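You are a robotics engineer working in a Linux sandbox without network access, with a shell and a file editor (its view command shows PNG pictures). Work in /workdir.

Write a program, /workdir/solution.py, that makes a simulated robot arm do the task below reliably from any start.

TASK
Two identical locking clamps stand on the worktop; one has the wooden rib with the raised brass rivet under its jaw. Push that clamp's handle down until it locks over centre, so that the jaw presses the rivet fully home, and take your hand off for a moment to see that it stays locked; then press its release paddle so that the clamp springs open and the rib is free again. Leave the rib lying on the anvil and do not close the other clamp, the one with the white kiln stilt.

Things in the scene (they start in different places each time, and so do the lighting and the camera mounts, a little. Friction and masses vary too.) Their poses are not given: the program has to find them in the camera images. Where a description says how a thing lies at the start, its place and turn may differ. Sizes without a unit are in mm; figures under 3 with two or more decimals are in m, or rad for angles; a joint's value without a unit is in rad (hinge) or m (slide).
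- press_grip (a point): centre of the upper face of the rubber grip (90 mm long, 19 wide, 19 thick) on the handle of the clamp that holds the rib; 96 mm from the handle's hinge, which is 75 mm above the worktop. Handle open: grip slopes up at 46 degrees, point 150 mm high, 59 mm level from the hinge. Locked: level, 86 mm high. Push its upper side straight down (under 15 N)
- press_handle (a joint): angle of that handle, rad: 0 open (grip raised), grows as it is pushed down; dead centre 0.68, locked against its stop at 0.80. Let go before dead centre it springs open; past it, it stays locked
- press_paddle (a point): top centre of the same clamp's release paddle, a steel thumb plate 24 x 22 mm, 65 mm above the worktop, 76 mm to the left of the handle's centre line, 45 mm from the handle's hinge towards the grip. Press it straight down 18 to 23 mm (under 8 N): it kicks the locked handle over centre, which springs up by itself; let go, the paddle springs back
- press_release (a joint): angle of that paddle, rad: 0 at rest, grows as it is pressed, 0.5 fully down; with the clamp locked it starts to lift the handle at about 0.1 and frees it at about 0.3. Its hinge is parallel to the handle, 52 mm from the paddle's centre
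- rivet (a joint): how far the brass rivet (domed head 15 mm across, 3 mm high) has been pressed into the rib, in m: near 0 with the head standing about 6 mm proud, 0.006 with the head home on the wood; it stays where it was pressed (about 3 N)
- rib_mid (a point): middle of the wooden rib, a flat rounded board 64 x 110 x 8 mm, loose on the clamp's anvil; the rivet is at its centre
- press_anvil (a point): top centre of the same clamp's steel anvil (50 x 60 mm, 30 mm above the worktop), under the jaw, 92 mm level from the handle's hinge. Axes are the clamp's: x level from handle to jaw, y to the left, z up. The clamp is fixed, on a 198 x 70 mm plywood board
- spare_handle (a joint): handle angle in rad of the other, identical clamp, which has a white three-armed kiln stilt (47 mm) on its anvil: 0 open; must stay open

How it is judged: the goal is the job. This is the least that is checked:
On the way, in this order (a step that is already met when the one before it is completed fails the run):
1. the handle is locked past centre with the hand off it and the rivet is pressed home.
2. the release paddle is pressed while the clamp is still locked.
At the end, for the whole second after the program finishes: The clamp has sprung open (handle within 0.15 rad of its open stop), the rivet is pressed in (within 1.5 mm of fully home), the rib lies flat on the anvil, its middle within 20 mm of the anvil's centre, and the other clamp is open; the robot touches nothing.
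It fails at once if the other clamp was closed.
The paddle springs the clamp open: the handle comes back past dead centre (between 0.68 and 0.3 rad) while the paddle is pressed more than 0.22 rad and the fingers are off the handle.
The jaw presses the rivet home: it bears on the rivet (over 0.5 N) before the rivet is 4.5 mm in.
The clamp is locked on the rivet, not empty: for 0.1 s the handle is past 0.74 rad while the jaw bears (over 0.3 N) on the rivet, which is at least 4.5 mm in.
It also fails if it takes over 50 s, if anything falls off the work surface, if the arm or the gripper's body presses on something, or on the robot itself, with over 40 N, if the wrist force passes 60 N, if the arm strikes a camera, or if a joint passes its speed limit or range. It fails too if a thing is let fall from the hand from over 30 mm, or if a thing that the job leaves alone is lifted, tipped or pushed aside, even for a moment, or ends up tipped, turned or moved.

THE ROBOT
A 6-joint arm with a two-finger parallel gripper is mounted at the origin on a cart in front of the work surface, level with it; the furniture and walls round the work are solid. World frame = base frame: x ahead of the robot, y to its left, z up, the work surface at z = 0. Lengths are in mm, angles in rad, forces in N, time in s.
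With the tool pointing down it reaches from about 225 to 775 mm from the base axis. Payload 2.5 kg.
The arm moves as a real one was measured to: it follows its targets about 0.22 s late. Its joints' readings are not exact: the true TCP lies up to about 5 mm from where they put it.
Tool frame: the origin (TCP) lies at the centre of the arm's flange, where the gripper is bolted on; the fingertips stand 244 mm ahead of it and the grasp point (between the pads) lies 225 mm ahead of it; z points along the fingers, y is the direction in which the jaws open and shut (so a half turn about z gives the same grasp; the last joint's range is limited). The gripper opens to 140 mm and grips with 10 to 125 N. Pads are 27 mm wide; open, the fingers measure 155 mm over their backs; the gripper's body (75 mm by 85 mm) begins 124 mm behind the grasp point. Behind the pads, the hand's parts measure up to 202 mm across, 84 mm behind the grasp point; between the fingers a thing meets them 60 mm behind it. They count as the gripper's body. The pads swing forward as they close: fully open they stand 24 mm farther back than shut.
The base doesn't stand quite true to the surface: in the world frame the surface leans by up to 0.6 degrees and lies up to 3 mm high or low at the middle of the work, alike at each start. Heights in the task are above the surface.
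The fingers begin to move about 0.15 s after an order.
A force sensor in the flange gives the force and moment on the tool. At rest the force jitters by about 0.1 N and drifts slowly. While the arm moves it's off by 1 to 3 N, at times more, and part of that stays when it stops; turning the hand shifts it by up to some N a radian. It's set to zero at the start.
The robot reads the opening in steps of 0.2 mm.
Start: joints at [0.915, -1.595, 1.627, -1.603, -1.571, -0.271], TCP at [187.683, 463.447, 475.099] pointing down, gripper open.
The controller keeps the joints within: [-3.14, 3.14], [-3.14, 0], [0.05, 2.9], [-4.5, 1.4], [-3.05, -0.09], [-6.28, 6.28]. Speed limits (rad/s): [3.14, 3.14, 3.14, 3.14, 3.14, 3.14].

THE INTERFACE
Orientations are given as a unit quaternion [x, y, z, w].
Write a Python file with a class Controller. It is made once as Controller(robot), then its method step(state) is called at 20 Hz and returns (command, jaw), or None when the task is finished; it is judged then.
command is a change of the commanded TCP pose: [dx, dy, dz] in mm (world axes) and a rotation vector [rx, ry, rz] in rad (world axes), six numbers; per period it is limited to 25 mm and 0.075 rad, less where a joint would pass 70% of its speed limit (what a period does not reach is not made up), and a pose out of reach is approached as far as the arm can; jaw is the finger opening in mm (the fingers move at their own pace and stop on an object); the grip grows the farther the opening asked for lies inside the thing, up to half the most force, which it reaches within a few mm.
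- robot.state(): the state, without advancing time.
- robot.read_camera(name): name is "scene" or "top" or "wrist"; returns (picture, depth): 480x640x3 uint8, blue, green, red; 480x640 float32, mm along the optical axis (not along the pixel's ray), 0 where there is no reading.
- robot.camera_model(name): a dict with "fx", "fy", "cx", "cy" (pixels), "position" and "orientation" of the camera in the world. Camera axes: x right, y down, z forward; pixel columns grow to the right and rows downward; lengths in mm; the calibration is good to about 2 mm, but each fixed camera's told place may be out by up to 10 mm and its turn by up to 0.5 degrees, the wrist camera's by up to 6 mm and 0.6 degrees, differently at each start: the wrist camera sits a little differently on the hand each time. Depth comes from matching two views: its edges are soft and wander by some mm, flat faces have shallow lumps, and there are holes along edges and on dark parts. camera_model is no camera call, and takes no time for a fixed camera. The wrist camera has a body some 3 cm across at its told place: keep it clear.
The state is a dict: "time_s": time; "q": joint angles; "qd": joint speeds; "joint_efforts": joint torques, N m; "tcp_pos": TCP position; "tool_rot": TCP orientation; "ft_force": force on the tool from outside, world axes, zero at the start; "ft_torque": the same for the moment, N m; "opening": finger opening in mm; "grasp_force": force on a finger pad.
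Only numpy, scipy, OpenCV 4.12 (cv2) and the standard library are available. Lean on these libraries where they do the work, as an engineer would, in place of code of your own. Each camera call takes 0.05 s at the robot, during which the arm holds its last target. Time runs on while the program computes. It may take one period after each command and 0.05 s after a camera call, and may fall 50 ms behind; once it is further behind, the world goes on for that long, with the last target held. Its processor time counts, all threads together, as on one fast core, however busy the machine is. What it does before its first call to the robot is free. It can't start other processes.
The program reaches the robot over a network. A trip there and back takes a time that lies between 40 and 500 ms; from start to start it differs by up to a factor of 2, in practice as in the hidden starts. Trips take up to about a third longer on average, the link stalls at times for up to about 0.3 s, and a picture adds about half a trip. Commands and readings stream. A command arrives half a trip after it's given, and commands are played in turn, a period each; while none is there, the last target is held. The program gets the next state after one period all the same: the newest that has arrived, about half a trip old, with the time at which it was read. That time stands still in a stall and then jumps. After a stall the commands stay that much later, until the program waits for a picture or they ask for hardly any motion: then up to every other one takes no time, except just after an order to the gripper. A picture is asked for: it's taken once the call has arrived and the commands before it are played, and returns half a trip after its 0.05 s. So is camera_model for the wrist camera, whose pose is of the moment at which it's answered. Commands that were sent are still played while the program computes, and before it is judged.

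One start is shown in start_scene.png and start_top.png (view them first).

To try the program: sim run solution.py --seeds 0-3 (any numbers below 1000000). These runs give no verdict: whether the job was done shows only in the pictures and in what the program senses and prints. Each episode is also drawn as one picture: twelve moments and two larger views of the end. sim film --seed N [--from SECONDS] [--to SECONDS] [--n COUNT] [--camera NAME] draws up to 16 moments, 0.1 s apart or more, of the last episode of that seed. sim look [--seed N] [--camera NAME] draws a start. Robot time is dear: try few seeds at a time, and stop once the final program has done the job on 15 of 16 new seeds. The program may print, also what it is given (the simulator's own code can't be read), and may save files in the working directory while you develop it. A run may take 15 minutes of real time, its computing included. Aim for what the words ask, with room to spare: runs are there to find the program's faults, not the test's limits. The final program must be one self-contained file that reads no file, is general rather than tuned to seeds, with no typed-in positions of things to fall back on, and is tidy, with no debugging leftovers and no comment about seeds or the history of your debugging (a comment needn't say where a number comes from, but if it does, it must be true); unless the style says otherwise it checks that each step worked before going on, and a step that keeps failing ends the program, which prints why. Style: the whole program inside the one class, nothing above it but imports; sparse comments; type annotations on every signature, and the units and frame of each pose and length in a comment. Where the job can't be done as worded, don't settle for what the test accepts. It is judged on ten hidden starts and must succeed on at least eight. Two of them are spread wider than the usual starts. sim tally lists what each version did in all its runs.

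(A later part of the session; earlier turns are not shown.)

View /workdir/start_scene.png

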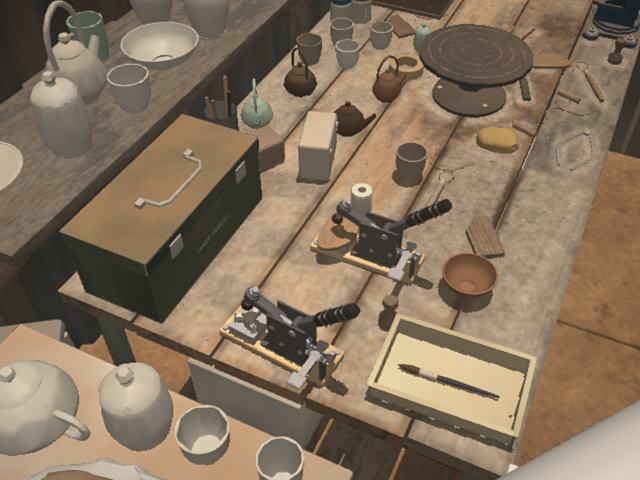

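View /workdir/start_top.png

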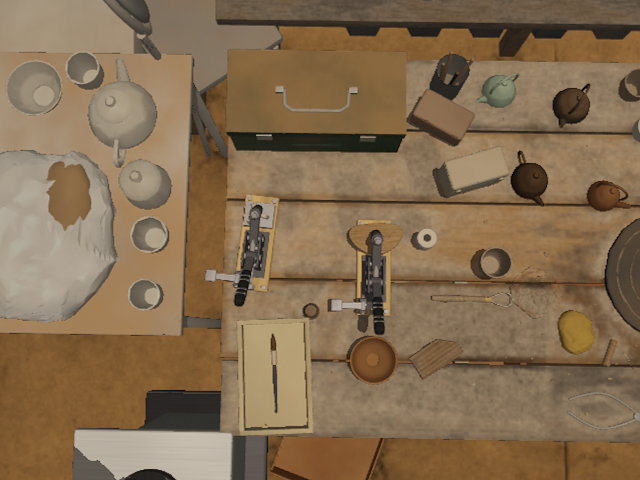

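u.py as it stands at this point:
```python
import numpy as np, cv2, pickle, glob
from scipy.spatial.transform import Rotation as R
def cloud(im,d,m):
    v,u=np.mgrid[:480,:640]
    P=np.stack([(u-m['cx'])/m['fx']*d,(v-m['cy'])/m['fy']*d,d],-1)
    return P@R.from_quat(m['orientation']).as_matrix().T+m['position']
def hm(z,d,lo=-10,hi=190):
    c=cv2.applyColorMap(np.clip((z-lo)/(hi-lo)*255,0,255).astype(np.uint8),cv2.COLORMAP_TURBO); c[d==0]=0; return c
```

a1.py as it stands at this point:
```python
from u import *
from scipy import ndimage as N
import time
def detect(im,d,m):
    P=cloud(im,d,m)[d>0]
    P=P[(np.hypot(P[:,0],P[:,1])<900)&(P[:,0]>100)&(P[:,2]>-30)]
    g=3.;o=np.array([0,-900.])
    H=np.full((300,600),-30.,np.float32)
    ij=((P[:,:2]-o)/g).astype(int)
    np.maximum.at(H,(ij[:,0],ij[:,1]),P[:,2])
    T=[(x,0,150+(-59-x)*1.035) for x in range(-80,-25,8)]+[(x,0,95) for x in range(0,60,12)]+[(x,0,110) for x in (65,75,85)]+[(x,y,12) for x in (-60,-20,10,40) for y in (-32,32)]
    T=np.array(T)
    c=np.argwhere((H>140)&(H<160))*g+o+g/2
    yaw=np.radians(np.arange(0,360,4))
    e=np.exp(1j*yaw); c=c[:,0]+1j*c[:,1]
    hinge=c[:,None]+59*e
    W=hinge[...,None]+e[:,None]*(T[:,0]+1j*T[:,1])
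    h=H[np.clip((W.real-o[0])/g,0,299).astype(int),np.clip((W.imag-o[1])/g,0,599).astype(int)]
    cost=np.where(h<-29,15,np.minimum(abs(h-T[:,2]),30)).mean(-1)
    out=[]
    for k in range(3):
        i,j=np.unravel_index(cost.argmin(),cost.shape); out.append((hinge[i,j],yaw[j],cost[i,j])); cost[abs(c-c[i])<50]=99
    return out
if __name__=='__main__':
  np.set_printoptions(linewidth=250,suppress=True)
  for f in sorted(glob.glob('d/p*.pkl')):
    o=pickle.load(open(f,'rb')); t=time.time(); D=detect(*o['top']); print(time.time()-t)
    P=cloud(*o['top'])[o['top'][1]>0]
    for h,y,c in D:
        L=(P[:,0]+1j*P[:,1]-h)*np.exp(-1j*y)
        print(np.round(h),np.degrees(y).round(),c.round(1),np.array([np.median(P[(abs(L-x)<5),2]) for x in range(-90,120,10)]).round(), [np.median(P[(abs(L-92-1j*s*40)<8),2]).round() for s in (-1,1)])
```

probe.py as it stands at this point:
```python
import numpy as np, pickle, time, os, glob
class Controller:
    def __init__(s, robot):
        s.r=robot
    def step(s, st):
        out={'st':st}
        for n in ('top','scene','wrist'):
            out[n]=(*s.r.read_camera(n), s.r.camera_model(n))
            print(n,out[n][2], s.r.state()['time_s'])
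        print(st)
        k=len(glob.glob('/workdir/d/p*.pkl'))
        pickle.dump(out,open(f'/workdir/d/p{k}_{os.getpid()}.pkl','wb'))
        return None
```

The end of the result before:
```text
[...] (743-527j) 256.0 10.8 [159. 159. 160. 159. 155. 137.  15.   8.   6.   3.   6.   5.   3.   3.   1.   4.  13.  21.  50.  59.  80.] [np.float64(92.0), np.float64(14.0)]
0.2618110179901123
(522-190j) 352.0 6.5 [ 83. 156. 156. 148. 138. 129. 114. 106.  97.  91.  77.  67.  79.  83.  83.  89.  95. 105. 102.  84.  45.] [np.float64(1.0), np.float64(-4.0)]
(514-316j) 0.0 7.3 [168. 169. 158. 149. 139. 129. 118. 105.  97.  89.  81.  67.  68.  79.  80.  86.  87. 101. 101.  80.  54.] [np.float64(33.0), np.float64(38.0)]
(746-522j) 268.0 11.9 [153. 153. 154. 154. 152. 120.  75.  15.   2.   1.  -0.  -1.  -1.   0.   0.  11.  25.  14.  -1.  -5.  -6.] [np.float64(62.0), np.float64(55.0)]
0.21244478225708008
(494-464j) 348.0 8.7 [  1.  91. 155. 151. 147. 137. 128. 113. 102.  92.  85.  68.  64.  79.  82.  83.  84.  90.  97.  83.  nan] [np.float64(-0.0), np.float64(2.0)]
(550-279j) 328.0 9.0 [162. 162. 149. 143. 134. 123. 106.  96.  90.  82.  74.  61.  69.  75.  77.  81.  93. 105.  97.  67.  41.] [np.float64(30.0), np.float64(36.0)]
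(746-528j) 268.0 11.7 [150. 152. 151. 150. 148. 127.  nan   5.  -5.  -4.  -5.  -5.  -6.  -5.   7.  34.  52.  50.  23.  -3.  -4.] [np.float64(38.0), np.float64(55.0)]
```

```bash
cd /workdir; python3 - <<'E'
a=open('a1.py').read().split("if __name__")[0].replace('from u import *',open('u.py').read())
a+='''
import os
class Controller:
    def __init__(s, robot):
        s.r=robot; s.g=s.run(); s.jaw=0.
    def step(s, st):
        s.st=st
        c=next(s.g,None)
        return None if c is None else (c,s.jaw)
    def move(s,p,rot,v=300):
        d=p-s.p; w=(rot*s.R.inv()).as_rotvec()
        n=int(max(np.linalg.norm(d)/v,np.linalg.norm(w)/0.9,0.2)*1.5*20)+1
        u=np.linspace(0,1,n+1); u=u*u*(3-2*u)
        for k in np.diff(u): yield np.r_[d*k,w*k]
        s.p=p; s.R=rot
        for k in range(20): yield np.zeros(6)
        print(s.st['time_s'],s.st['tcp_pos']-p,s.st['q'],s.st['ft_force'],s.st['opening'])
    def run(s):
        s.p=s.st['tcp_pos'].copy(); s.R=R.from_quat(s.st['tool_rot'])
        top=(*s.r.read_camera('top'),s.r.camera_model('top'))
        out={'top':top,'w':[]}
        D=detect(*top)[:2]; P=cloud(*top)[top[1]>0]
        def rib(D):
            L=(P[:,0]+1j*P[:,1]-D[0])*np.exp(-1j*D[1])
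            return sum(np.median(P[(abs(L-92-1j*k*40)<8),2]) for k in (-1,1))
        h,y,_=max(D,key=rib); out['c']=(h,y)
        rot=R.from_euler('z',y+np.pi/2)*R.from_euler('x',np.pi)
        yield from s.move(s.p+[0,0,40],s.R)
        for l,z in ((0+0j,500),(0-20j,460),(-20+50j,460)):
            w=h+l*np.exp(1j*y)
            yield from s.move(np.array([w.real,w.imag,z]),rot)
            out['w'].append((*s.r.read_camera('wrist'),s.r.camera_model('wrist'),s.r.state()))
        pickle.dump(out,open(f'/workdir/d/w{int(h.real)}_{int(-h.imag)}.pkl','wb'))
'''
open('probe2.py','w').write(a)
E
sim run probe2.py --seeds 1-3; ls d pics
```

```text
seed 1: ran (12.63 s, 0.47 s of it while the program computed)
  peaks (forces smoothed over 0.04 s; joint_speed as a share of its limit): {'wrist_N': 1.29, 'joint_speed': 0.31}
  printed:
    2.0 [ 0.00154544  0.00200741 -0.01855814] [ 0.9147   -1.592772  1.52346  -1.501488 -1.5708   -0.271296] [ 0.20863539  0.2065355  -0.3365123 ] 0.0
    7.25 [-0.00300447  0.00335698 -0.00511836] [-0.776376 -1.340988  1.281936 -1.511736 -1.5708   -2.347164] [0.98612939 1.78439263 0.13680043] 0.0
    9.025 [-0.00011661  0.00700242  0.01754802] [-0.800124 -1.315356  1.351656 -1.6071   -1.5708   -2.370924] [0.77456924 1.5256987  0.51710124] 0.0
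    10.8583 [ 0.00593385 -0.02573119  0.00384543] [-0.736428 -1.444788  1.50774  -1.633752 -1.5708   -2.307228] [1.68827909 1.02089624 0.08615607] 0.0
seed 2: ran (12.15 s, 0.23 s of it while the program computed)
  peaks (forces smoothed over 0.04 s; joint_speed as a share of its limit): {'wrist_N': 1.29, 'joint_speed': 0.27}
  printed:
    1.85 [ 0.00174416  0.00226553 -0.02325085] [ 0.9147   -1.592772  1.523472 -1.5015   -1.5708   -0.271296] [ 0.08792446 -0.51450255 -0.83478005] 0.0
    6.55 [-0.00455393  0.00604836 -0.00240037] [-0.677448 -1.54866   1.517868 -1.539996 -1.5708   -1.689744] [ 0.16354685 -0.00992479 -0.1749741 ] 0.0
    8.375 [0.00812653 0.00968707 0.02803041] [-0.717048 -1.552716  1.624044 -1.642128 -1.5708   -1.729344] [-0.11006567 -0.21785973  0.47666346] 0.0
    10.2583 [-0.01038483 -0.04190754 -0.00105872] [-0.579768 -1.571112  1.642692 -1.64238  -1.5708   -1.592064] [-0.14946401 -1.28418322 -0.52634008] 0.0
seed 3: ran (12.32 s, 0.39 s of it while the program computed)
  peaks (forces smoothed over 0.04 s; joint_speed as a share of its limit): {'wrist_N': 1.23, 'joint_speed': 0.3}
  printed:
    1.8917 [ 0.00134668  0.00174924 -0.01386544] [ 0.9147   -1.592772  1.523448 -1.501476 -1.5708   -0.271296] [-0.34915224 -0.53464811 -1.09950341] 0.0
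    7.1917 [-0.00292354  0.00112864  0.00081292] [-0.864012 -1.403076  1.35732  -1.525044 -1.5708   -2.225364] [-0.7974622   0.47871238 -0.18445438] 0.0
    8.9167 [0.00209294 0.00173364 0.01089799] [-0.891696 -1.382004  1.434252 -1.623048 -1.570788 -2.253048] [-0.35754564  0.38692502 -0.61613972] 0.0
    10.625 [ 0.00117848 -0.02261144  0.00533244] [-0.8112   -1.493148  1.56144  -1.639104 -1.5708   -2.172564] [-0.50541766 -0.72322559 -1.0439806 ] 0.0
seed 1 drawn, picture: /workdir/pics/film_7_1.png
seed 2 drawn, picture: /workdir/pics/film_7_2.png
seed 3 drawn, picture: /workdir/pics/film_7_3.png
3 run
d:
p0_999.pkl
p1_997.pkl
p2_998.pkl
p3_1001.pkl
w467_340.pkl
w474_209.pkl
w513_316.pkl

pics:
film_7_1.png
film_7_2.png
film_7_3.png
look_1.png
look_10.png
look_2.png
look_3.png
look_4.png
look_5.png
look_6.png
look_7.png
look_8.png
look_9.png
```

```bash
cd /workdir; python3 -c "
from u import *
rows=[]
for f in sorted(glob.glob('d/w*.pkl'))[:2]:
    o=pickle.load(open(f,'rb'))
    rows.append(np.hstack([w[0] for w in o['w']]))
    rows.append(np.hstack([hm(cloud(*w[:3])[...,2],w[1],-10,280) for w in o['w']]))
cv2.imwrite('m.png',np.vstack(rows))"
```

View /workdir/m.png

View /workdir/pics/film_7_1.png

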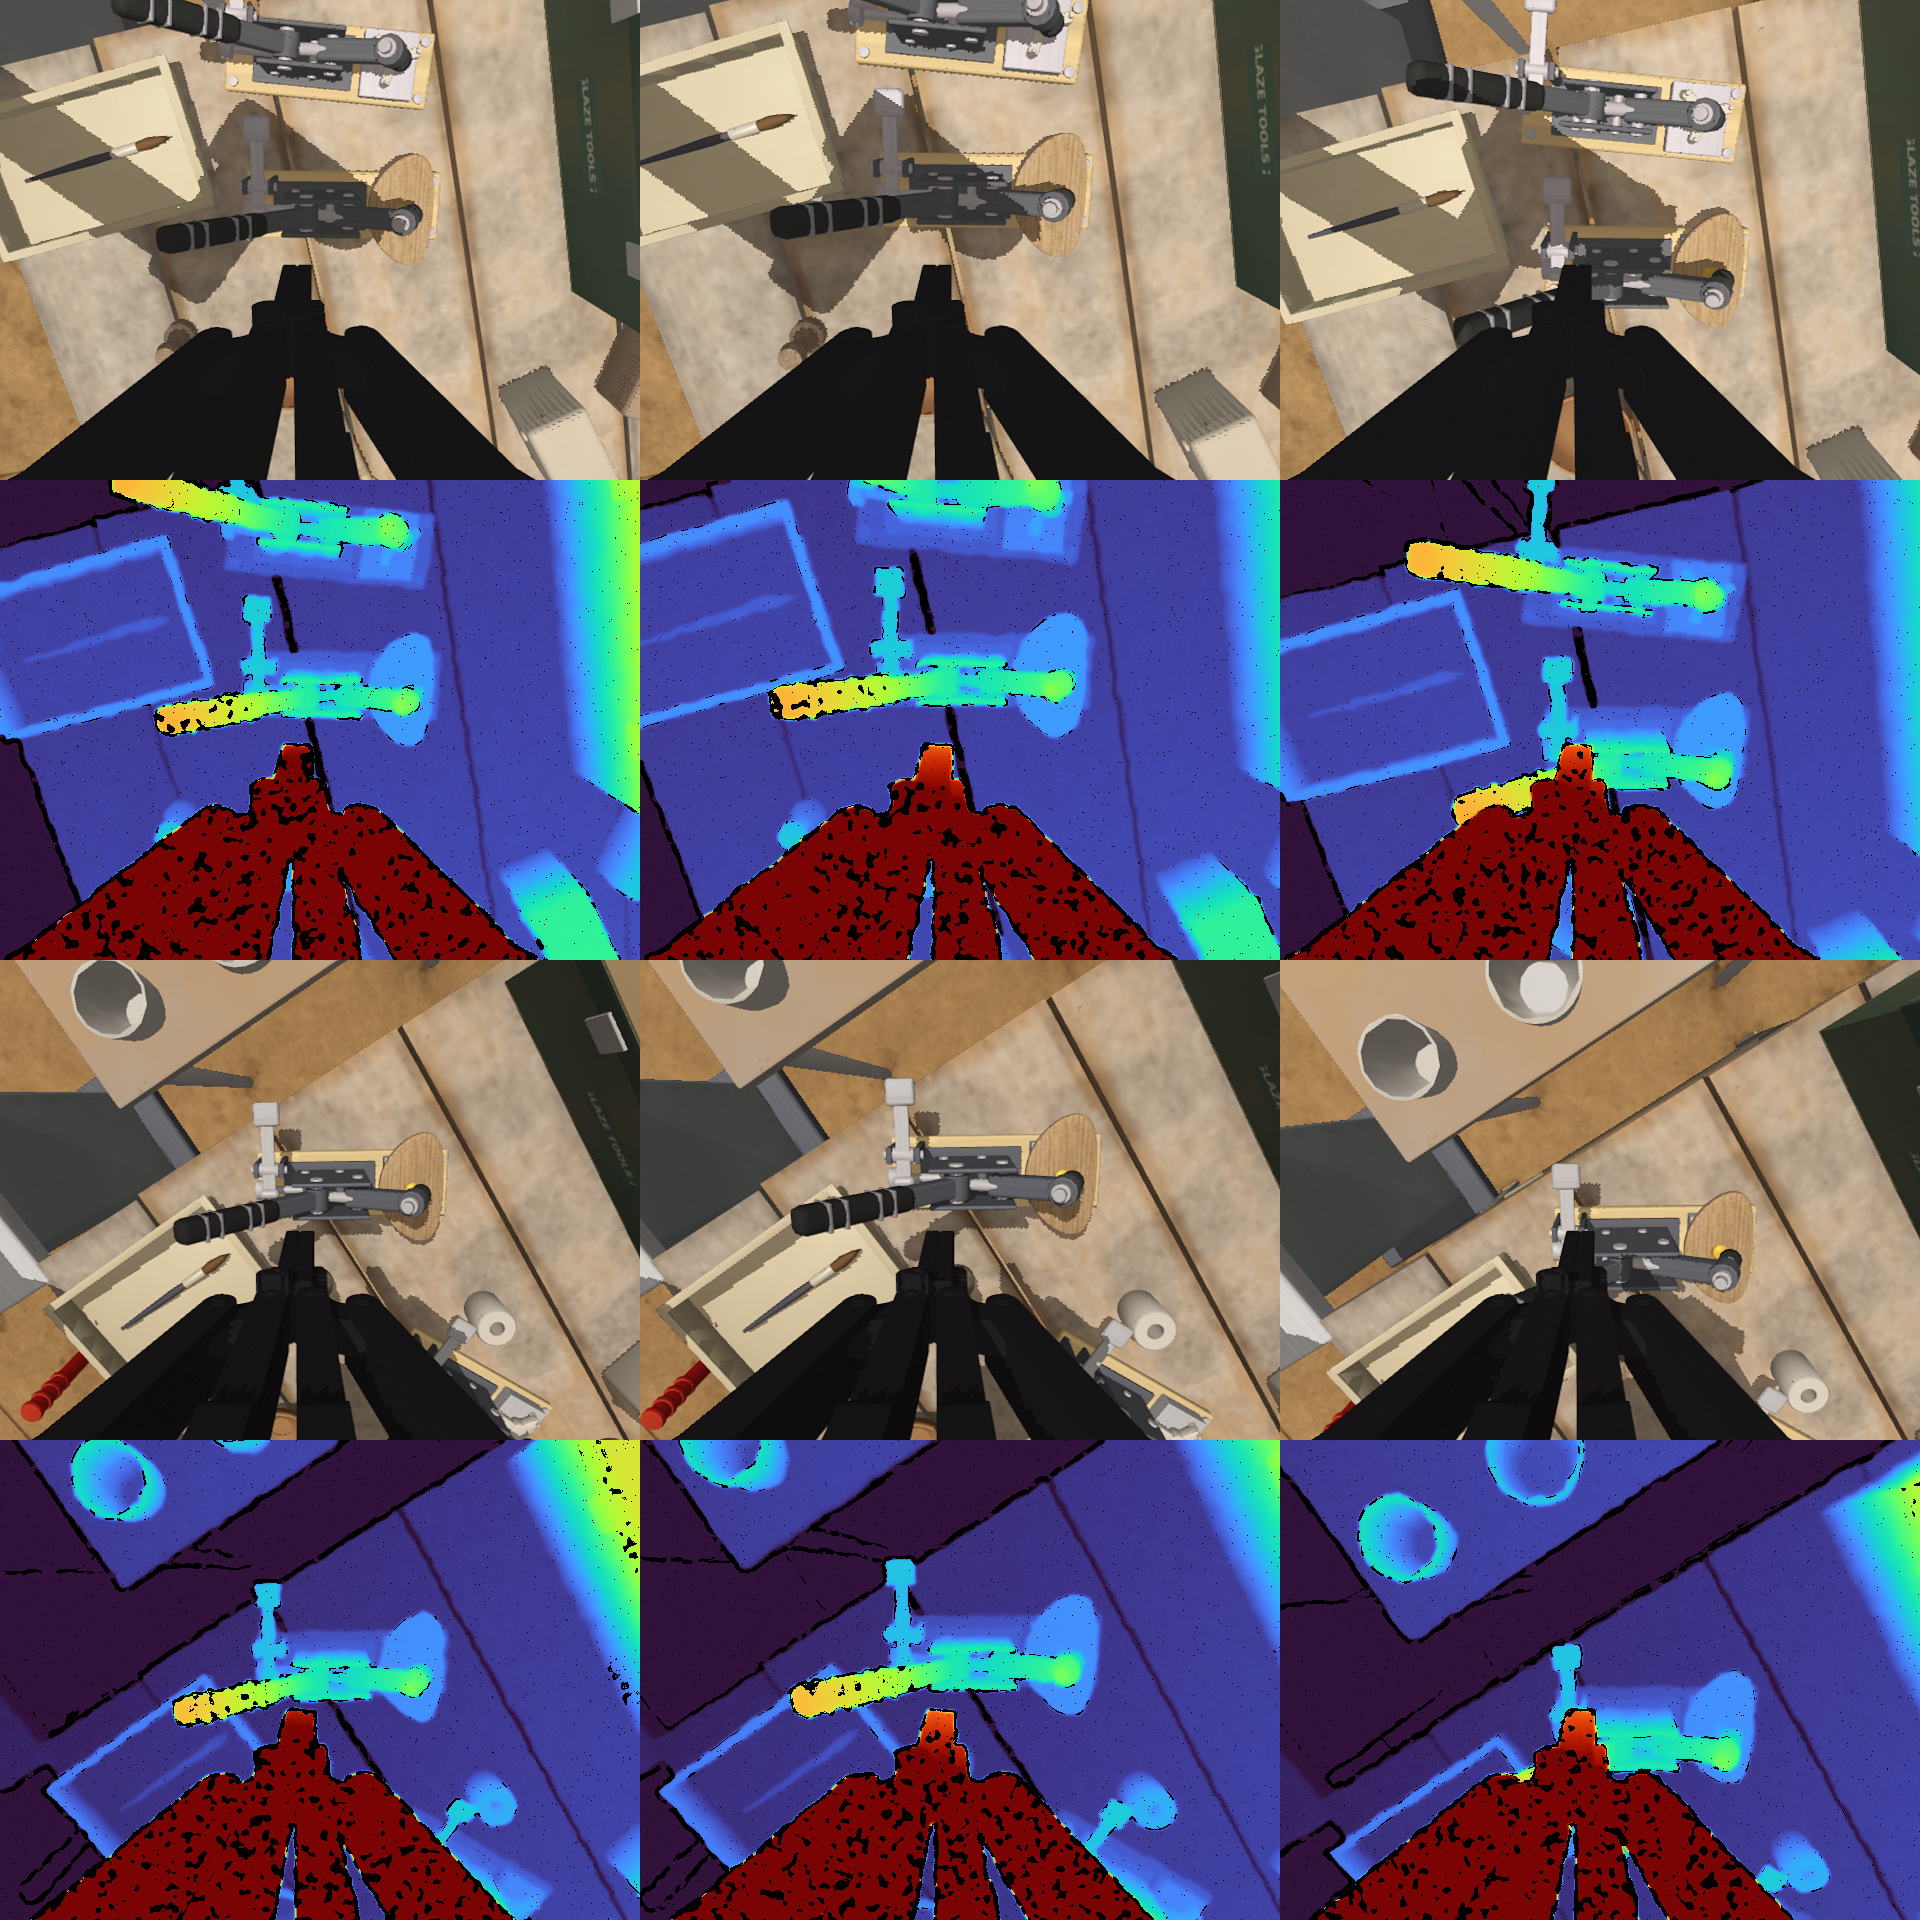

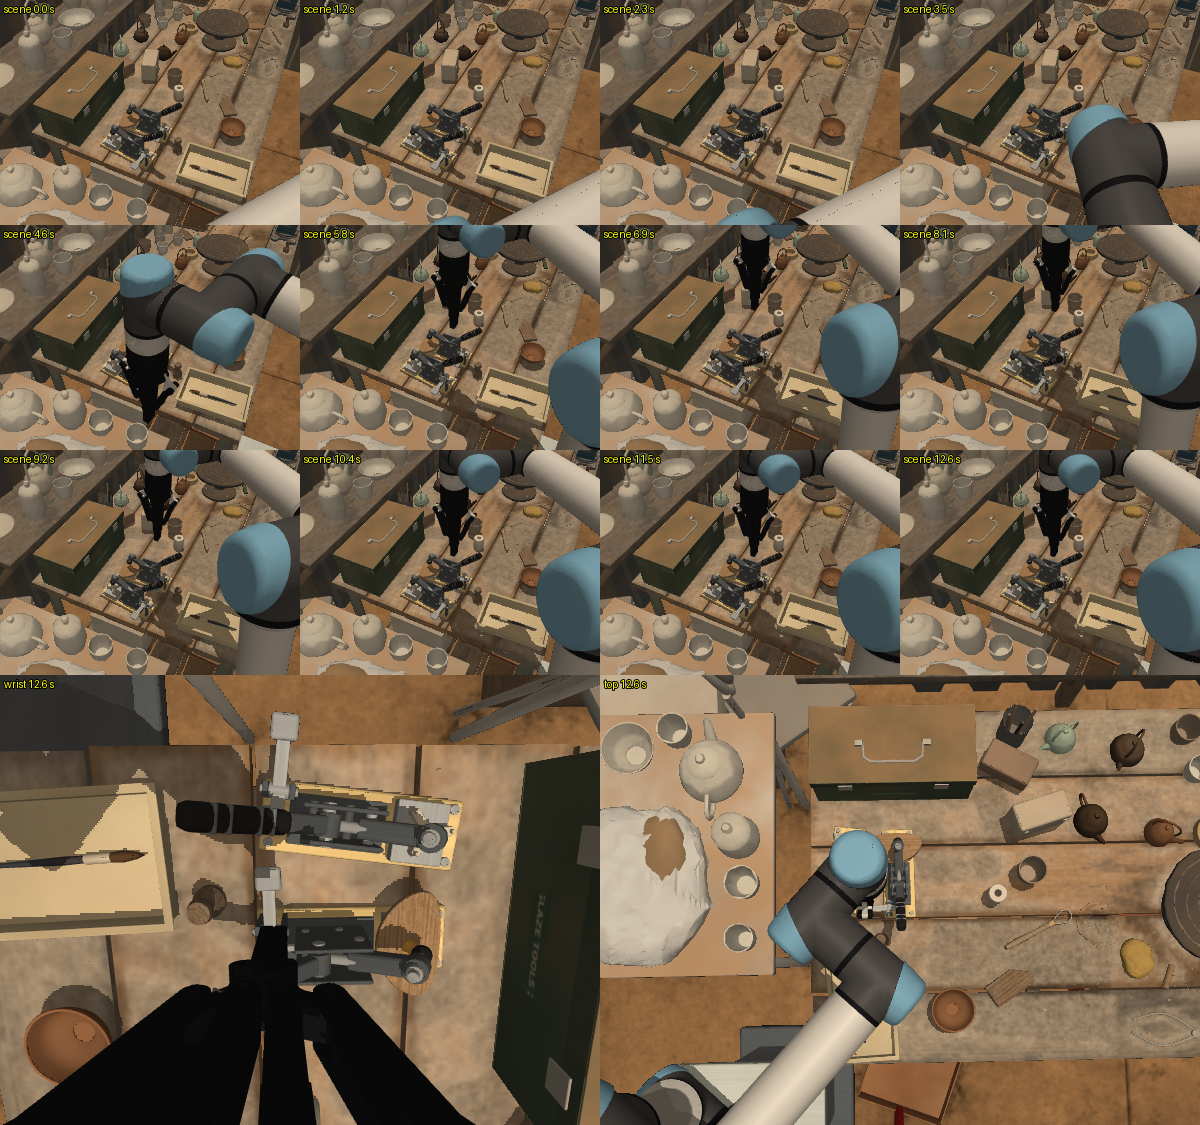

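```bash
cd /workdir; cat > a2.py <<'E'
from u import *
np.set_printoptions(linewidth=250,suppress=True,precision=1)
rows=[]
for f in sorted(glob.glob('d/w*.pkl')):
    o=pickle.load(open(f,'rb')); h,y=o['c']
    row=[]
    for im,d,m,st in o['w'][:2]:
        P=cloud(im,d,m); ok=d>0
        Rt=R.from_quat(st['tool_rot'])
        T=Rt.inv().apply(P[ok]-st['tcp_pos'])
        F=T[(T[:,2]>205)&(T[:,2]<238)&(abs(T[:,1])<20)&(abs(T[:,0])<30)]
        print(f,'cam',Rt.inv().apply(m['position']-st['tcp_pos']),'finger',np.median(F,0),np.percentile(F[:,1],[3,97]))
        dark=(im.max(-1)<45)
        # tip silhouette
        tip=R.from_quat(m['orientation']).inv().apply(Rt.apply([13.5,0,244])+st['tcp_pos']-m['position'])
        uv=tip[:2]/tip[2]*m['fx']+[m['cx'],m['cy']]
        v0=250+np.argmax(dark[250:300,270:340].sum(1)>12); us=np.nonzero(dark[v0+2,270:340])[0]+270
        print('  pred',uv,'seen',us.mean(),v0,us.size,'depth',tip[2],[np.median(d[v0+k,us]) for k in (3,6,10,15,20,25)])
        Q=P[ok]; L=(Q[:,0]+1j*Q[:,1]-h)*np.exp(-1j*y)
        s=(abs(L.real)<140)&(abs(L.imag)<110)&(Q[:,2]<200)
        print('  table',np.median(Q[s&(Q[:,2]<12)&(Q[:,2]>-15),2]))
        A=np.zeros((440+420,560,3),np.uint8); i=np.argsort(Q[s,2])
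        for l,z,c in zip(L[s][i],Q[s,2][i],im[ok][s][i]):
            cv2.circle(A,(int(280+2*l.real),int(220-2*l.imag)),1,c.tolist(),-1)
            if abs(l.imag)<6 or abs(l.imag-76)<8 or abs(l.imag+40)<3: A[int(840-2*z)%860,int(280+2*l.real)]=255
        for x in range(-120,121,20): A[:,280+2*x,1]=120
        for x in range(-100,101,20): A[220+2*x,:,1]=120
        for x in range(0,200,20): A[840-2*x,:,1]=120
        row.append(A)
    rows.append(row[1])
cv2.imwrite('m.png',np.hstack(rows))
E
python3 a2.py
```

View /workdir/m.png

```text
d/w467_340.pkl cam [80.1 10.1 19. ] finger [ 12.9  -0.8 220.1] [-10.2  13.1]
  pred [297.8 260.6] seen 296.5 265 28 depth 234.41933523347257 [np.float32(224.36163), np.float32(218.85266), np.float32(212.31015), np.float32(205.03586), np.float32(198.86255), np.float32(191.92401)]
  table 8.077756341958434
d/w467_340.pkl cam [80.1 10.1 19. ] finger [ 12.9   0.4 217.4] [-10.5  11.5]
  pred [297.8 260.6] seen 296.5 265 28 depth 234.4124164789578 [np.float32(226.31772), np.float32(219.27576), np.float32(212.50102), np.float32(204.82791), np.float32(198.7289), np.float32(192.1618)]
  table 7.92409135088883
d/w474_209.pkl cam [80.1 10.1 19. ] finger [  8.    1.3 219.5] [-6.4 12.7]
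  pred [297.8 260.6] seen 288.3333333333333 250 15 depth 234.41941786612978 [np.float32(371.8826), np.float32(371.2813), np.float32(372.06522), np.float32(498.80402), np.float32(501.80536), np.float32(503.12625)]
  table 2.3626513498890063
d/w474_209.pkl cam [80.1 10.1 19. ] finger [  8.   2. 220.] [-6.8 13.2]
  pred [297.8 260.6] seen 299.5 271 28 depth 234.41889973435985 [np.float32(229.88342), np.float32(225.32715), np.float32(219.31226), np.float32(212.31439), np.float32(206.21716), np.float32(197.85559)]
  table 2.359013751056665
d/w513_316.pkl cam [80.1 10.1 19. ] finger [ 10.6  -3.2 218.3] [-11.1   6.5]
  pred [297.8 260.6] seen 288.5 269 28 depth 234.41521410856052 [np.float32(225.17319), np.float32(220.23007), np.float32(214.33899), np.float32(207.6051), np.float32(201.19904), np.float32(193.92406)]
  table 7.4302689373254225
d/w513_316.pkl cam [80.1 10.1 19. ] finger [ 10.6  -3.1 217.7] [-11.6   8.7]
  pred [297.8 260.6] seen 288.5 269 28 depth 234.41353131981248 [np.float32(224.99219), np.float32(220.57822), np.float32(213.7923), np.float32(206.62085), np.float32(200.54033), np.float32(195.07225)]
  table 7.161836863387009
```

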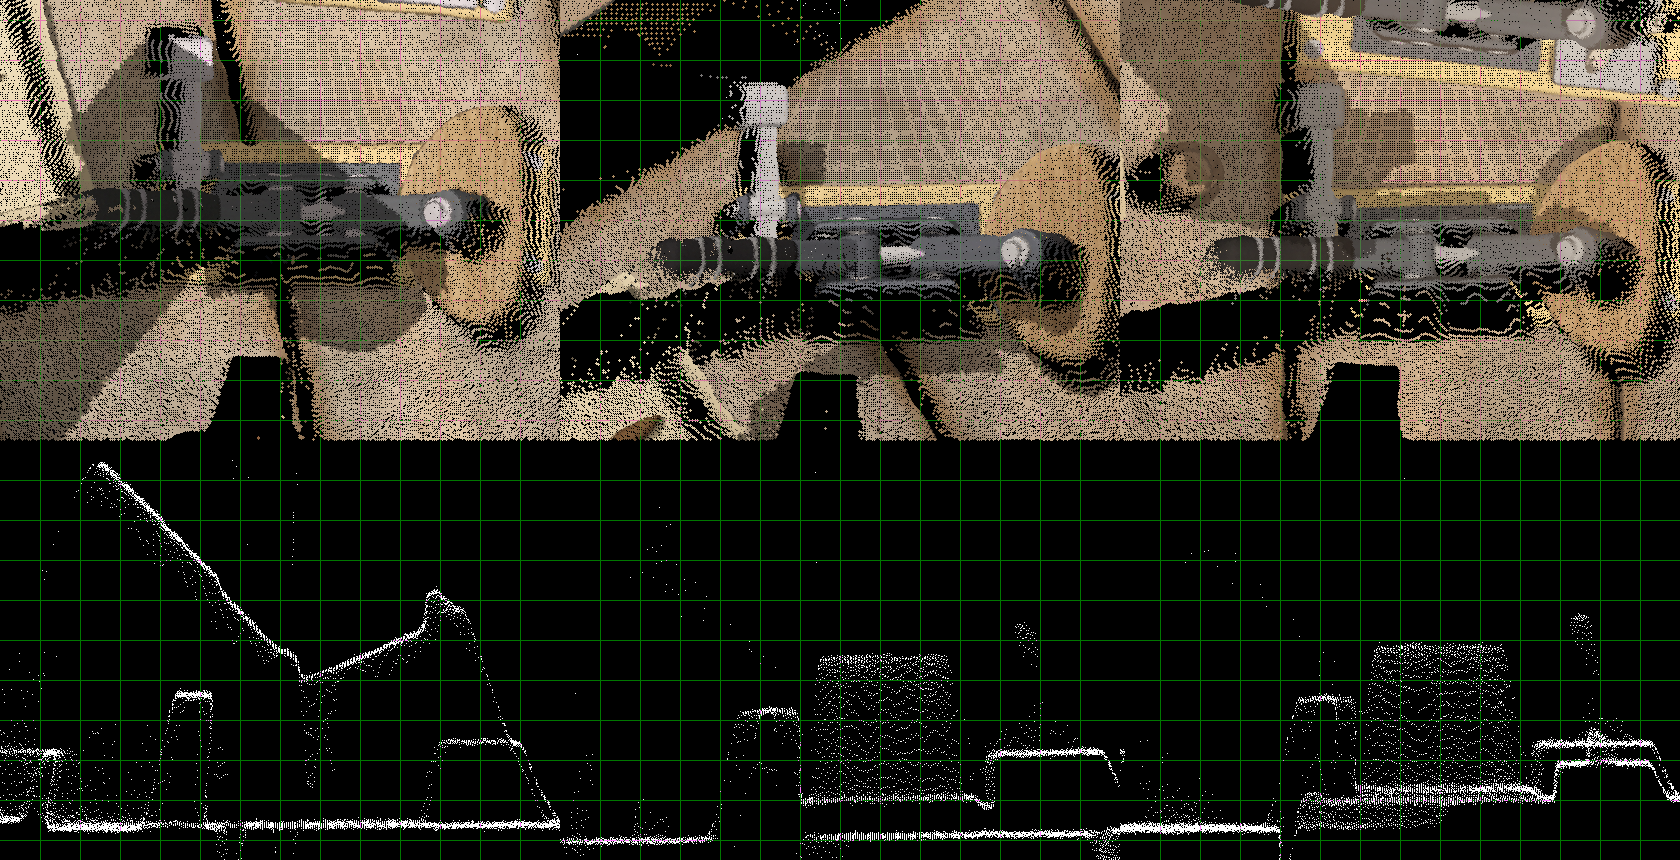

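```bash
cd /workdir; cat > solution.py <<'E'
from collections.abc import Generator
from typing import Any

import cv2
import numpy as np
from scipy.spatial.transform import Rotation


class Controller:
    """Locks the clamp that holds the rib, then springs it open with its paddle.

    Lengths are in mm, angles in rad, forces in N, times in s. World frame: the robot's base.
    Clamp frame: origin on the worktop under the handle's hinge, x to the jaw, y left, z up.
    Tool frame: origin at the flange, z along the fingers, y along the jaws' travel.
    """

    class Failure(Exception):
        """A step that cannot be completed."""

    Steps = Generator[np.ndarray, None, Any]  # yields TCP changes: mm and rad, world axes

    PERIOD = 0.05
    TIP = np.array([13.5, 7.3, 244.0])  # corner of the shut fingertips, mm, tool frame

    # Positions and lengths in mm, clamp frame.
    HINGE_Z = 75.0
    FACE_OFFSET = 11.0  # the grip's upper face above the line through the hinge
    PUSH_RADIUS = 105.0  # where the grip is pushed, along the handle from the hinge
    PADDLE = np.array([-45.0, 76.0, 65.0])
    PADDLE_AIM = np.array([0.0, 7.0, 0.0])  # outward, so the fingertips' edge is on the plate
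    PADDLE_STROKE = 19.0
    ANVIL_X = 92.0
    RIB_Z = 38.0
    VIEW = np.array([-10.0, -15.0, 220.0])  # fingertips while the wrist camera looks
    LOCKED = 0.80  # handle angle at its stop, rad

    def __init__(self, robot: Any) -> None:
        self.robot = robot
        self.state: dict[str, Any] = {}
        self.tip = np.zeros(3)  # commanded fingertip centre, mm, world frame
        self.rot = Rotation.identity()  # commanded tool orientation, world frame
        self.origin = np.zeros(3)  # the clamp frame's origin, mm, world frame
        self.yaw = 0.0  # the clamp frame's turn about world z, rad
        self.paddle = self.PADDLE.copy()  # mm, clamp frame
        self.camera_shift = np.zeros(3)  # correction of wrist camera points, mm, tool frame
        self.steps = self.run()

    def step(self, state: dict[str, Any]) -> tuple[np.ndarray, float] | None:
        self.state = state
        try:
            return next(self.steps), 0.0
        except StopIteration:
            print("Done: the clamp locked on the rivet and sprang open again.")
        except self.Failure as failure:
            print(f"Stopped: {failure}")
        return None

    # The job

    def run(self) -> Steps:
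        self.rot = Rotation.from_quat(self.state["tool_rot"])
        self.tip = self.measured_tip()
        yield np.zeros(6)
        self.find_clamp()
        yield from self.travel()
        yield from self.survey()
        yield from self.lock()
        yield from self.release()

    def travel(self) -> Steps:
        """Swings round the base to the viewing place, well above the things."""
        goal = self.to_world(self.VIEW)
        bearing = np.linspace(np.arctan2(*self.tip[1::-1]), np.arctan2(*goal[1::-1]), 40)
        radius = np.linspace(np.hypot(*self.tip[:2]), np.hypot(*goal[:2]), 40)
        hop = 50.0 * np.sqrt(np.sin(np.linspace(0, np.pi, 40)).clip(0))
        height = np.linspace(self.tip[2], goal[2], 40) + hop
        path = np.c_[radius * np.cos(bearing), radius * np.sin(bearing), height]
        yield from self.follow(path, 320.0, self.hand_rot())
        yield from self.settle()

    def survey(self) -> Steps:
        for _ in range(3):
            picture, cloud = self.capture("wrist")
            problem = self.calibrate(picture, cloud) or self.refine(self.corrected(cloud))
            if not problem:
                return
            yield from self.go_to_view()
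        raise self.Failure(problem)

    def lock(self) -> Steps:
        for extra in (0.0, 3.0, 6.0):
            arc = np.array([self.push_point(a) for a in np.linspace(0.0, 0.62, 20)])
            yield from self.follow(arc[:1] + [0, 0, 15], 120.0, self.hand_rot())
            yield from self.settle()
            yield from self.press(arc, 35.0, 20.0)
            yield from self.press(self.push_point(0.79)[None] - [0, 0, extra], 5.0, 12.0)
            yield from self.go_to_view()
            if abs(self.handle_angle(self.look()) - self.LOCKED) < 0.06:
                return
        raise self.Failure("the handle does not stay locked.")

    def release(self) -> Steps:
        for extra in (0.0, 2.0, 4.0):
            top = self.to_world(self.paddle + self.PADDLE_AIM)
            yield from self.follow(np.array([top + [0, 0, 130], top + [0, 0, 10]]), 130.0)
            yield from self.settle()
            yield from self.press(top[None] - [0, 0, self.PADDLE_STROKE + extra], 6.0, 12.0)
            yield from self.go_to_view()
            cloud = self.look()
            if self.handle_angle(cloud) < 0.15:
                if not self.has_rib(cloud):
                    raise self.Failure("the rib no longer lies on the anvil.")
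                return
        raise self.Failure("the paddle does not spring the clamp open.")

    # Geometry

    def to_world(self, points: np.ndarray) -> np.ndarray:
        """Clamp frame to world frame, mm."""
        return Rotation.from_euler("z", self.yaw).apply(points) + self.origin

    def to_clamp(self, points: np.ndarray) -> np.ndarray:
        """World frame to clamp frame, mm."""
        return Rotation.from_euler("z", -self.yaw).apply(points - self.origin)

    def hand_rot(self) -> Rotation:
        """World frame: fingers down, pads across the handle, camera on the paddle's side."""
        return Rotation.from_euler("xz", [np.pi, self.yaw + np.pi / 2])

    def grip_point(self, angle: float, radius: float) -> np.ndarray:
        """A point of the grip's upper face at a handle angle; mm, clamp frame."""
        sin, cos = np.sin(self.LOCKED - angle), np.cos(self.LOCKED - angle)
        return np.array([self.FACE_OFFSET * sin - radius * cos, 0.0,
                         self.HINGE_Z + radius * sin + self.FACE_OFFSET * cos])

    def push_point(self, angle: float) -> np.ndarray:
        """Fingertip centre whose edge holds the handle at an angle; mm, world frame."""
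        return self.to_world(self.grip_point(angle, self.PUSH_RADIUS) + [self.TIP[1], 0, 0])

    def measured_tip(self) -> np.ndarray:
        """Fingertip centre by the joint readings; mm, world frame."""
        ahead = Rotation.from_quat(self.state["tool_rot"]).apply([0, 0, self.TIP[2]])
        return self.state["tcp_pos"] + ahead

    # Motion

    def command(self, tip: np.ndarray, rot: Rotation) -> np.ndarray:
        """The TCP change that takes the fingertips to a pose (mm, world frame)."""
        back = [0, 0, -self.TIP[2]]
        shift = tip + rot.apply(back) - self.tip - self.rot.apply(back)
        turn = (rot * self.rot.inv()).as_rotvec()
        self.tip, self.rot = tip, rot
        return np.r_[shift, turn]

    def follow(self, path: np.ndarray, speed: float, rot: Rotation | None = None) -> Steps:
        """Moves the fingertips through points (mm, world frame) at up to a speed in mm/s."""
        path = np.vstack([self.tip, path])
        along = np.r_[0, np.cumsum(np.linalg.norm(np.diff(path, axis=0), axis=1))]
        start = self.rot
        turn = np.zeros(3) if rot is None else (rot * start.inv()).as_rotvec()
        duration = max(along[-1] / speed, np.linalg.norm(turn) / 0.7)
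        cruise = np.ones(int(duration / self.PERIOD) + 1)
        progress = np.cumsum(np.convolve(cruise, np.ones(2 + int(speed / 30))))
        for share in progress / progress[-1]:
            tip = np.array([np.interp(share * along[-1], along, axis) for axis in path.T])
            yield self.command(tip, Rotation.from_rotvec(share * turn) * start)

    def settle(self) -> Steps:
        deadline = self.state["time_s"] + 3.0
        while np.linalg.norm(self.measured_tip() - self.tip) > 0.4:
            if self.state["time_s"] > deadline:
                raise self.Failure("the arm does not reach its target.")
            yield np.zeros(6)

    def press(self, path: np.ndarray, speed: float, limit: float) -> Steps:
        """Follows a path (mm, world frame) unless the force passes a limit in N."""
        rest = self.state["ft_force"].copy()
        for command in self.follow(path, speed):
            yield command
            if np.linalg.norm(self.state["ft_force"] - rest) > limit:
                return
        for _ in range(12):
            yield np.zeros(6)

    def go_to_view(self) -> Steps:
        goal = self.to_world(self.VIEW)
        above = np.r_[self.tip[:2], goal[2] - 5.0]
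        yield from self.follow(np.array([above, goal]), 160.0, self.hand_rot())
        yield from self.settle()

    # Perception

    def capture(self, name: str) -> tuple[np.ndarray, np.ndarray]:
        """A picture and each pixel's point (mm, world frame; NaN without a reading)."""
        picture, depth = self.robot.read_camera(name)
        model = self.robot.camera_model(name)
        rows, cols = np.indices(depth.shape)
        rays = np.dstack([(cols - model["cx"]) / model["fx"], (rows - model["cy"]) / model["fy"],
                          np.ones(depth.shape)])
        rays = rays @ Rotation.from_quat(model["orientation"]).as_matrix().T
        return picture, rays * np.where(depth > 0, depth, np.nan)[..., None] + model["position"]

    def corrected(self, cloud: np.ndarray) -> np.ndarray:
        """The wrist camera's valid points, its mounting error taken out; mm, world frame."""
        return cloud[np.isfinite(cloud[..., 2])] + self.rot.apply(self.camera_shift)

    def look(self) -> np.ndarray:
        """The wrist camera's points; mm, clamp frame."""
        return self.to_clamp(self.corrected(self.capture("wrist")[1]))

    @staticmethod
    def crop(points: np.ndarray, centre: Any, half_size: Any) -> np.ndarray:
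        """The points in a box; mm, in the points' frame."""
        return points[(np.abs(points - centre) < half_size).all(axis=1)]
E
cat > a3.py <<'E'
from u import *
np.set_printoptions(linewidth=250,suppress=True,precision=1)
rows=[]
for f in sorted(glob.glob('d/w*.pkl')):
    o=pickle.load(open(f,'rb'))
    for im,d,m,st in o['w']:
        P=cloud(im,d,m); Rt=R.from_quat(st['tool_rot'])
        T=((P-st['tcp_pos'])@Rt.as_matrix())
        sl=np.s_[245:320,260:340]
        rows.append(cv2.resize(np.vstack([np.clip(im[sl].astype(int)*2,0,255).astype(np.uint8),hm(T[...,0],d,0,20)[sl]]),None,fx=2.7,fy=2.7,interpolation=0))
        dark=im.max(-1)<50
        k=dark&(d>0)&(T[...,2]>205)&(T[...,2]<232)&(abs(T[...,1])<20)&(abs(T[...,0]-13)<12)
        F=T[k]; x=np.median(F[:,0]); print(len(F),x,np.percentile(F[:,1],[3,50,97]),np.percentile(im[k].max(-1),[50,99]),end=' ')
        c=Rt.inv().apply(m['position']-st['tcp_pos'])
        k=dark&(d>0)&(T[...,2]>205)&(T[...,2]<270)&(abs(T[...,1])<20)&(abs(T[...,0]-13)<20)
        F=T[k]-c; F=c+F*((x-c[0])/F[:,:1]); print(np.sort(F[:,2])[[-1,-5,-10,-20]])
cv2.imwrite('m.png',np.hstack(rows))
E
python3 a3.py
```

View /workdir/m.png

```text
378 12.994546648523436 [-8.2 -0.9  8.1] [21. 24.] [236.1 236.1 236.1 234.4]
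544 13.061550550197357 [-7.2  0.3  7.1] [21. 23.] [235.9 235.9 234.2 234.2]
525 13.15871728771622 [-7.5 -0.4  7.8] [22.  30.3] [237.3 235.6 235.6 235.6]
607 8.059388942320048 [-6.   1.2  8. ] [20. 23.] [243.3 243.3 241.6 241.6]
544 8.094111139706836 [-6.   1.8  9.1] [21. 23.] [243.2 243.2 243.2 241.5]
579 8.31158012950406 [-5.4  2.   9.6] [21. 24.] [242.5 242.5 242.5 240.8]
593 10.640680221825448 [-10.9  -3.6   2.9] [35. 42.] [238.6 238.5 236.9 236.9]
585 10.6995507965321 [-11.3  -3.7   2.7] [35.  42.2] [238.4 238.4 236.7 236.7]
540 10.687439892024855 [-11.2  -3.9   4.5] [34. 40.] [238.4 238.4 238.4 236.7]
```

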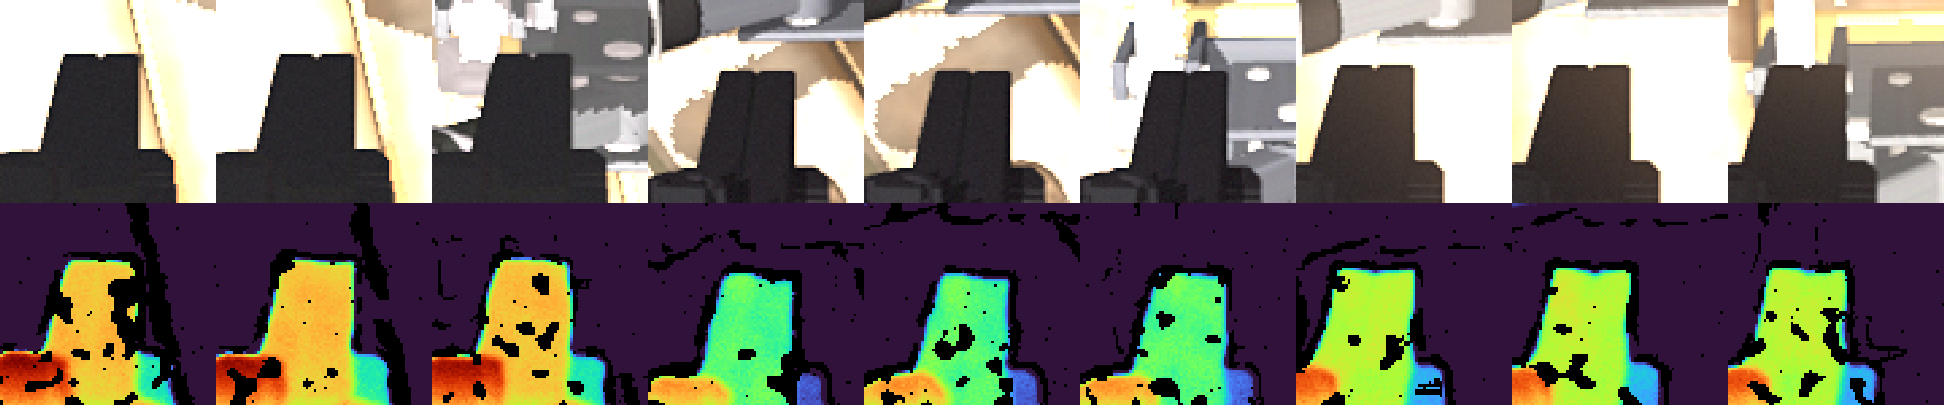

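```bash
cd /workdir; cat >> solution.py <<'E'

    def template(self) -> np.ndarray:
        """Points on the upper surface of an open clamp and its board; mm, clamp frame."""
        grip = [self.grip_point(0.0, radius) for radius in np.arange(40.0, 130.0, 12.0)]
        body = [(0, 0, 86), (15, 0, 76), (35, 0, 78), (50, 0, 85), (65, 0, 92), (78, 0, 110)]
        paddle = [(self.PADDLE[0], y, 58) for y in (40, 58, 76)]
        beside = [(x, y, 8) for x in (-85, -10, 20) for y in (-36, 36)] + [(-45, -36, 8)]
        return np.array(grip + body + paddle + beside)

    def match(self, points: np.ndarray) -> list[tuple[complex, float]]:
        """Open clamps among points (mm, world frame): hinge as x + iy in mm, and yaw."""
        cell, reach = 3.0, 900.0
        size = int(2 * reach / cell)

        def index(place: np.ndarray) -> tuple[np.ndarray, np.ndarray]:
            return tuple(((axis + reach) / cell).astype(int).clip(0, size - 1)
                         for axis in (place.real, place.imag))

        heights = np.full((size, size), np.nan, np.float32)
        heights[index(points[:, 0] + 1j * points[:, 1])] = points[:, 2]
        known = np.nan_to_num(heights, nan=-99.0)
        heights = np.where(np.isnan(heights), cv2.dilate(known, np.ones((3, 3))), heights)

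        # Only narrow things of the right height can be the middle of a grip.
        grip_x, _, grip_z = self.grip_point(0.0, 96.0)
        narrow = cv2.morphologyEx(heights, cv2.MORPH_TOPHAT, np.ones((15, 15))) > 60
        grips = (np.argwhere(narrow & (abs(heights - grip_z) < 10)) + 0.5) * cell - reach
        grips = grips[:, 0] + 1j * grips[:, 1]
        yaws = np.radians(np.arange(-180, 180, 3))
        axes = np.exp(1j * yaws)
        hinges = grips[:, None] - grip_x * axes
        costs = np.zeros(hinges.shape)
        template = self.template()
        for x, y, z in template:
            seen = heights[index(hinges + axes * complex(x, y))]
            costs += np.where(seen < -90, 15, np.minimum(abs(seen - z), 30)) / len(template)

        clamps = []
        while costs.size and costs.min() < 13.0:
            i, j = np.unravel_index(costs.argmin(), costs.shape)
            clamps.append((hinges[i, j], yaws[j]))
            costs[abs(grips - grips[i]) < 50] = np.inf
        return clamps

    def find_clamp(self) -> None:
        """Sets the clamp frame roughly, from a fixed camera."""
        for name in ("top", "top", "scene"):
            points = self.crop(self.capture(name)[1].reshape(-1, 3), [450, 0, 100], [400, 850, 130])
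            for hinge, self.yaw in self.match(points):
                self.origin = np.array([hinge.real, hinge.imag, 0.0])
                if self.level(points) and self.has_rib(self.to_clamp(points)):
                    return
        raise self.Failure("no open clamp with a rib is in sight.")

    def level(self, points: np.ndarray) -> bool:
        """Puts the clamp frame on the worktop seen in points (mm, world frame)."""
        ground = self.crop(self.to_clamp(points), [0, 0, 0], [170, 120, 22])
        ground = ground[abs(ground[:, 1]) > 45]
        if len(ground) < 500:
            return False
        self.origin[2] += np.median(ground[:, 2])
        return True

    def has_rib(self, points: np.ndarray) -> bool:
        """Whether a board overhangs the anvil on both sides; points in mm, clamp frame."""
        for side in (-1, 1):
            patch = self.crop(points, [self.ANVIL_X + 3, side * 36, 0], [12, 8, 70])
            if len(patch) < 10 or np.mean(abs(patch[:, 2] - self.RIB_Z) < 9) < 0.3:
                return False
        return True

    def calibrate(self, picture: np.ndarray, cloud: np.ndarray) -> str:
        """Finds the wrist camera's mounting error from the shut fingertips; returns any problem."""
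        flange = self.tip - self.rot.apply([0, 0, self.TIP[2]])
        points = (cloud - flange) @ self.rot.as_matrix()
        near = (abs(points - [self.TIP[0], 0, 238]) < [18, 20, 30]).all(axis=2)
        shank = near & (points[..., 2] < 230)
        if shank.sum() < 100:
            return "the fingertips are not seen."
        brightness = picture.max(axis=2)
        dark = brightness < np.median(brightness[shank]) + 20.0
        side = np.median(points[shank & dark, 0])
        # Depth is soft at edges, so the outline is taken where its rays meet the pads' side.
        camera = self.rot.inv().apply(self.robot.camera_model("wrist")["position"] - flange)
        rays = points[near & dark] - camera
        face = camera + rays * (side - camera[0]) / rays[:, :1]
        middle = np.percentile(face[:, 1], [3, 97]).mean()
        end = np.sort(face[:, 2])[-5] + 1.0
        self.camera_shift = np.array([self.TIP[0] - side, -middle, self.TIP[2] - end])
        return "" if abs(self.camera_shift).max() < 14 else "the fingertips look misplaced."

    def refine(self, points: np.ndarray) -> str:
        """Fits the clamp frame to close-up points (mm, world frame); returns any problem."""
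        points = self.crop(points, self.origin, [220, 220, 205])
        if not self.level(points):
            return "the worktop is not seen."
        for width in (36, 18):
            local = self.to_clamp(points)
            grip = self.crop(local, [-60, 0, 150], [50, width, 25])
            screw = self.crop(local, [80, 0, 118], [35, width, 13])
            if min(len(grip), len(screw)) < 40:
                return "the clamp's grip or jaw is not seen."
            grip_y, screw_y = (np.percentile(p[:, 1], [8, 92]).mean() for p in (grip, screw))
            ridge = grip[abs(grip[:, 1] - grip_y) < 5]
            face_x, _, face_z = self.grip_point(0.0, 96.0)
            grip_x = np.median(ridge[:, 0] + (ridge[:, 2] - face_z) / np.tan(self.LOCKED))
            turn = np.arctan2(screw_y - grip_y, np.median(screw[:, 0]) - grip_x)
            self.origin = self.to_world(np.array([grip_x - face_x * np.cos(turn),
                                                  grip_y - face_x * np.sin(turn), 0.0]))
            self.yaw += turn
        local = self.to_clamp(points)
        plate = self.crop(local, self.PADDLE, [18, 12, 4])
        if len(plate) < 150:
            return "the release paddle is not seen."
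        self.paddle = np.array([np.median(plate[:, 0]), self.PADDLE[1], np.median(plate[:, 2])])
        return "" if self.has_rib(local) else "there is no rib on this clamp."

    def handle_angle(self, points: np.ndarray) -> float:
        """The handle's angle in rad from points in mm, clamp frame; NaN if it is not seen."""
        spine = self.crop(points, [-80, 0, 135], [70, 6, 62]) - [0, 0, self.HINGE_Z]
        radius = np.hypot(spine[:, 0], spine[:, 2])
        on_grip = (radius > 65) & (radius < 130)
        if on_grip.sum() < 30:
            return np.nan
        rise = np.arctan2(spine[on_grip, 2], -spine[on_grip, 0])
        return self.LOCKED - np.median(rise - np.arcsin(self.FACE_OFFSET / radius[on_grip]))
E
cat > off.py <<'E'
from u import *
import time
from solution import Controller
np.set_printoptions(linewidth=250,suppress=True,precision=1)
class Fake:
    def read_camera(s,n): return s.o[n][:2]
    def camera_model(s,n): return s.o[n][2]
r=Fake()
for f in sorted(glob.glob('d/p*.pkl')):
    r.o=pickle.load(open(f,'rb')); c=Controller(r)
    for n in ('top','scene'):
        p=c.crop(c.capture(n)[1].reshape(-1, 3), [450, 0, 100], [400, 850, 130])
        for h,c.yaw in c.match(p):
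            c.origin=np.array([h.real,h.imag,0]); print(f,n,c.level(p),c.origin,np.degrees(c.yaw).round(),c.has_rib(c.to_clamp(p)))
for f in sorted(glob.glob('d/w*.pkl')):
    o=pickle.load(open(f,'rb'))
    for w in o['w'][:2]:
        r.o={'top':o['top'],'wrist':w}; c=Controller(r); t=time.time(); c.find_clamp(); print(time.time()-t,c.origin,np.degrees(c.yaw))
        c.state=w[3]; c.rot=R.from_quat(w[3]['tool_rot']); c.tip=c.measured_tip();t=time.time()
        a,b=c.capture('wrist'); print('  ',c.calibrate(a,b),c.camera_shift,c.refine(c.corrected(b)),c.origin,np.degrees(c.yaw).round(1),c.paddle,time.time()-t,c.handle_angle(c.look()))
        L=c.look(); p=c.crop(L,c.PADDLE,[20,25,2.5]); print('    paddle y',np.percentile(p[:,1],[2,50,98]),'rib z',np.median(c.crop(L,[92,35,38],[10,10,10])[:,2]))
E
python3 off.py
```

```text
d/p0_999.pkl top True [ 464.2 -340.8    1.4] -12.0 True
d/p0_999.pkl top True [ 479.6 -190.6    0.5] -21.0 False
d/p0_999.pkl scene True [ 844.7 -560.8    7.6] -81.0 False
d/p1_997.pkl top True [ 481.3 -492.1    3.3] -63.0 False
d/p1_997.pkl top True [ 483.  -219.6    3.7] -33.0 True
d/p2_998.pkl top True [ 510.5 -316.5   -0.5] 0.0 True
d/p2_998.pkl top True [ 518.8 -187.7   -0.8] -9.0 False
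d/p2_998.pkl scene True [ 139.3 -144.6   -8.5] -108.0 False
d/p3_1001.pkl top True [ 503.2 -463.8   -3.5] -12.0 False
d/p3_1001.pkl top True [ 546.  -276.6   -4. ] -33.0 True
d/p3_1001.pkl scene True [ 766.7 -560.8    8. ] -81.0 False
0.0389103889465332 [ 464.2 -340.8    1.4] -12.000000000000002
    [ 0.5 -0.1  6.9]  [ 467.8 -334.6    1.5] -12.6 [-43.2  76.   64.2] 0.05594515800476074 0.0016219436944422405
    paddle y [60.6 72.7 82. ] rib z 39.624866380730104
0.03203296661376953 [ 464.2 -340.8    1.4] -12.000000000000002
    [ 0.4 -1.1  7.1]  [ 466.5 -334.3    1.2] -12.8 [-43.4  76.   64.2] 0.05272364616394043 0.0014416860785889662
    paddle y [56.5 73.  82.8] rib z 39.43886650212352
0.03627824783325195 [ 483.  -219.6    3.7] -33.0
    [ 5.5 -1.2 -0.3]  [ 472.3 -221.4    3.8] -31.1 [-38.8  76.   63.9] 0.050287485122680664 0.001131350235548334
    paddle y [64.2 73.6 82.1] rib z 39.686099215500064
0.03668928146362305 [ 483.  -219.6    3.7] -33.0
    [ 5.4 -1.3 -0.3]  [ 472.4 -221.5    3.7] -31.1 [-40.8  76.   63.5] 0.052063941955566406 0.0014519174922569267
    paddle y [65.9 74.7 83.1] rib z 39.988165861731574
0.032770633697509766 [ 510.5 -316.5   -0.5] 0.0
    [2.9 3.8 4.5]  [ 522.9 -329.3    4.1] 1.1 [-43.8  76.   63.8] 0.05482029914855957 0.00160894411454926
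    paddle y [58.4 72.9 81.8] rib z 39.24690533569492
0.031415700912475586 [ 510.5 -316.5   -0.5] 0.0
    [2.8 3.9 4.7]  [ 523.  -329.5    3.6] 0.9 [-42.9  76.   64. ] 0.05643343925476074 0.0012808444336045444
    paddle y [62.8 73.  81.6] rib z 39.30771480743379
```

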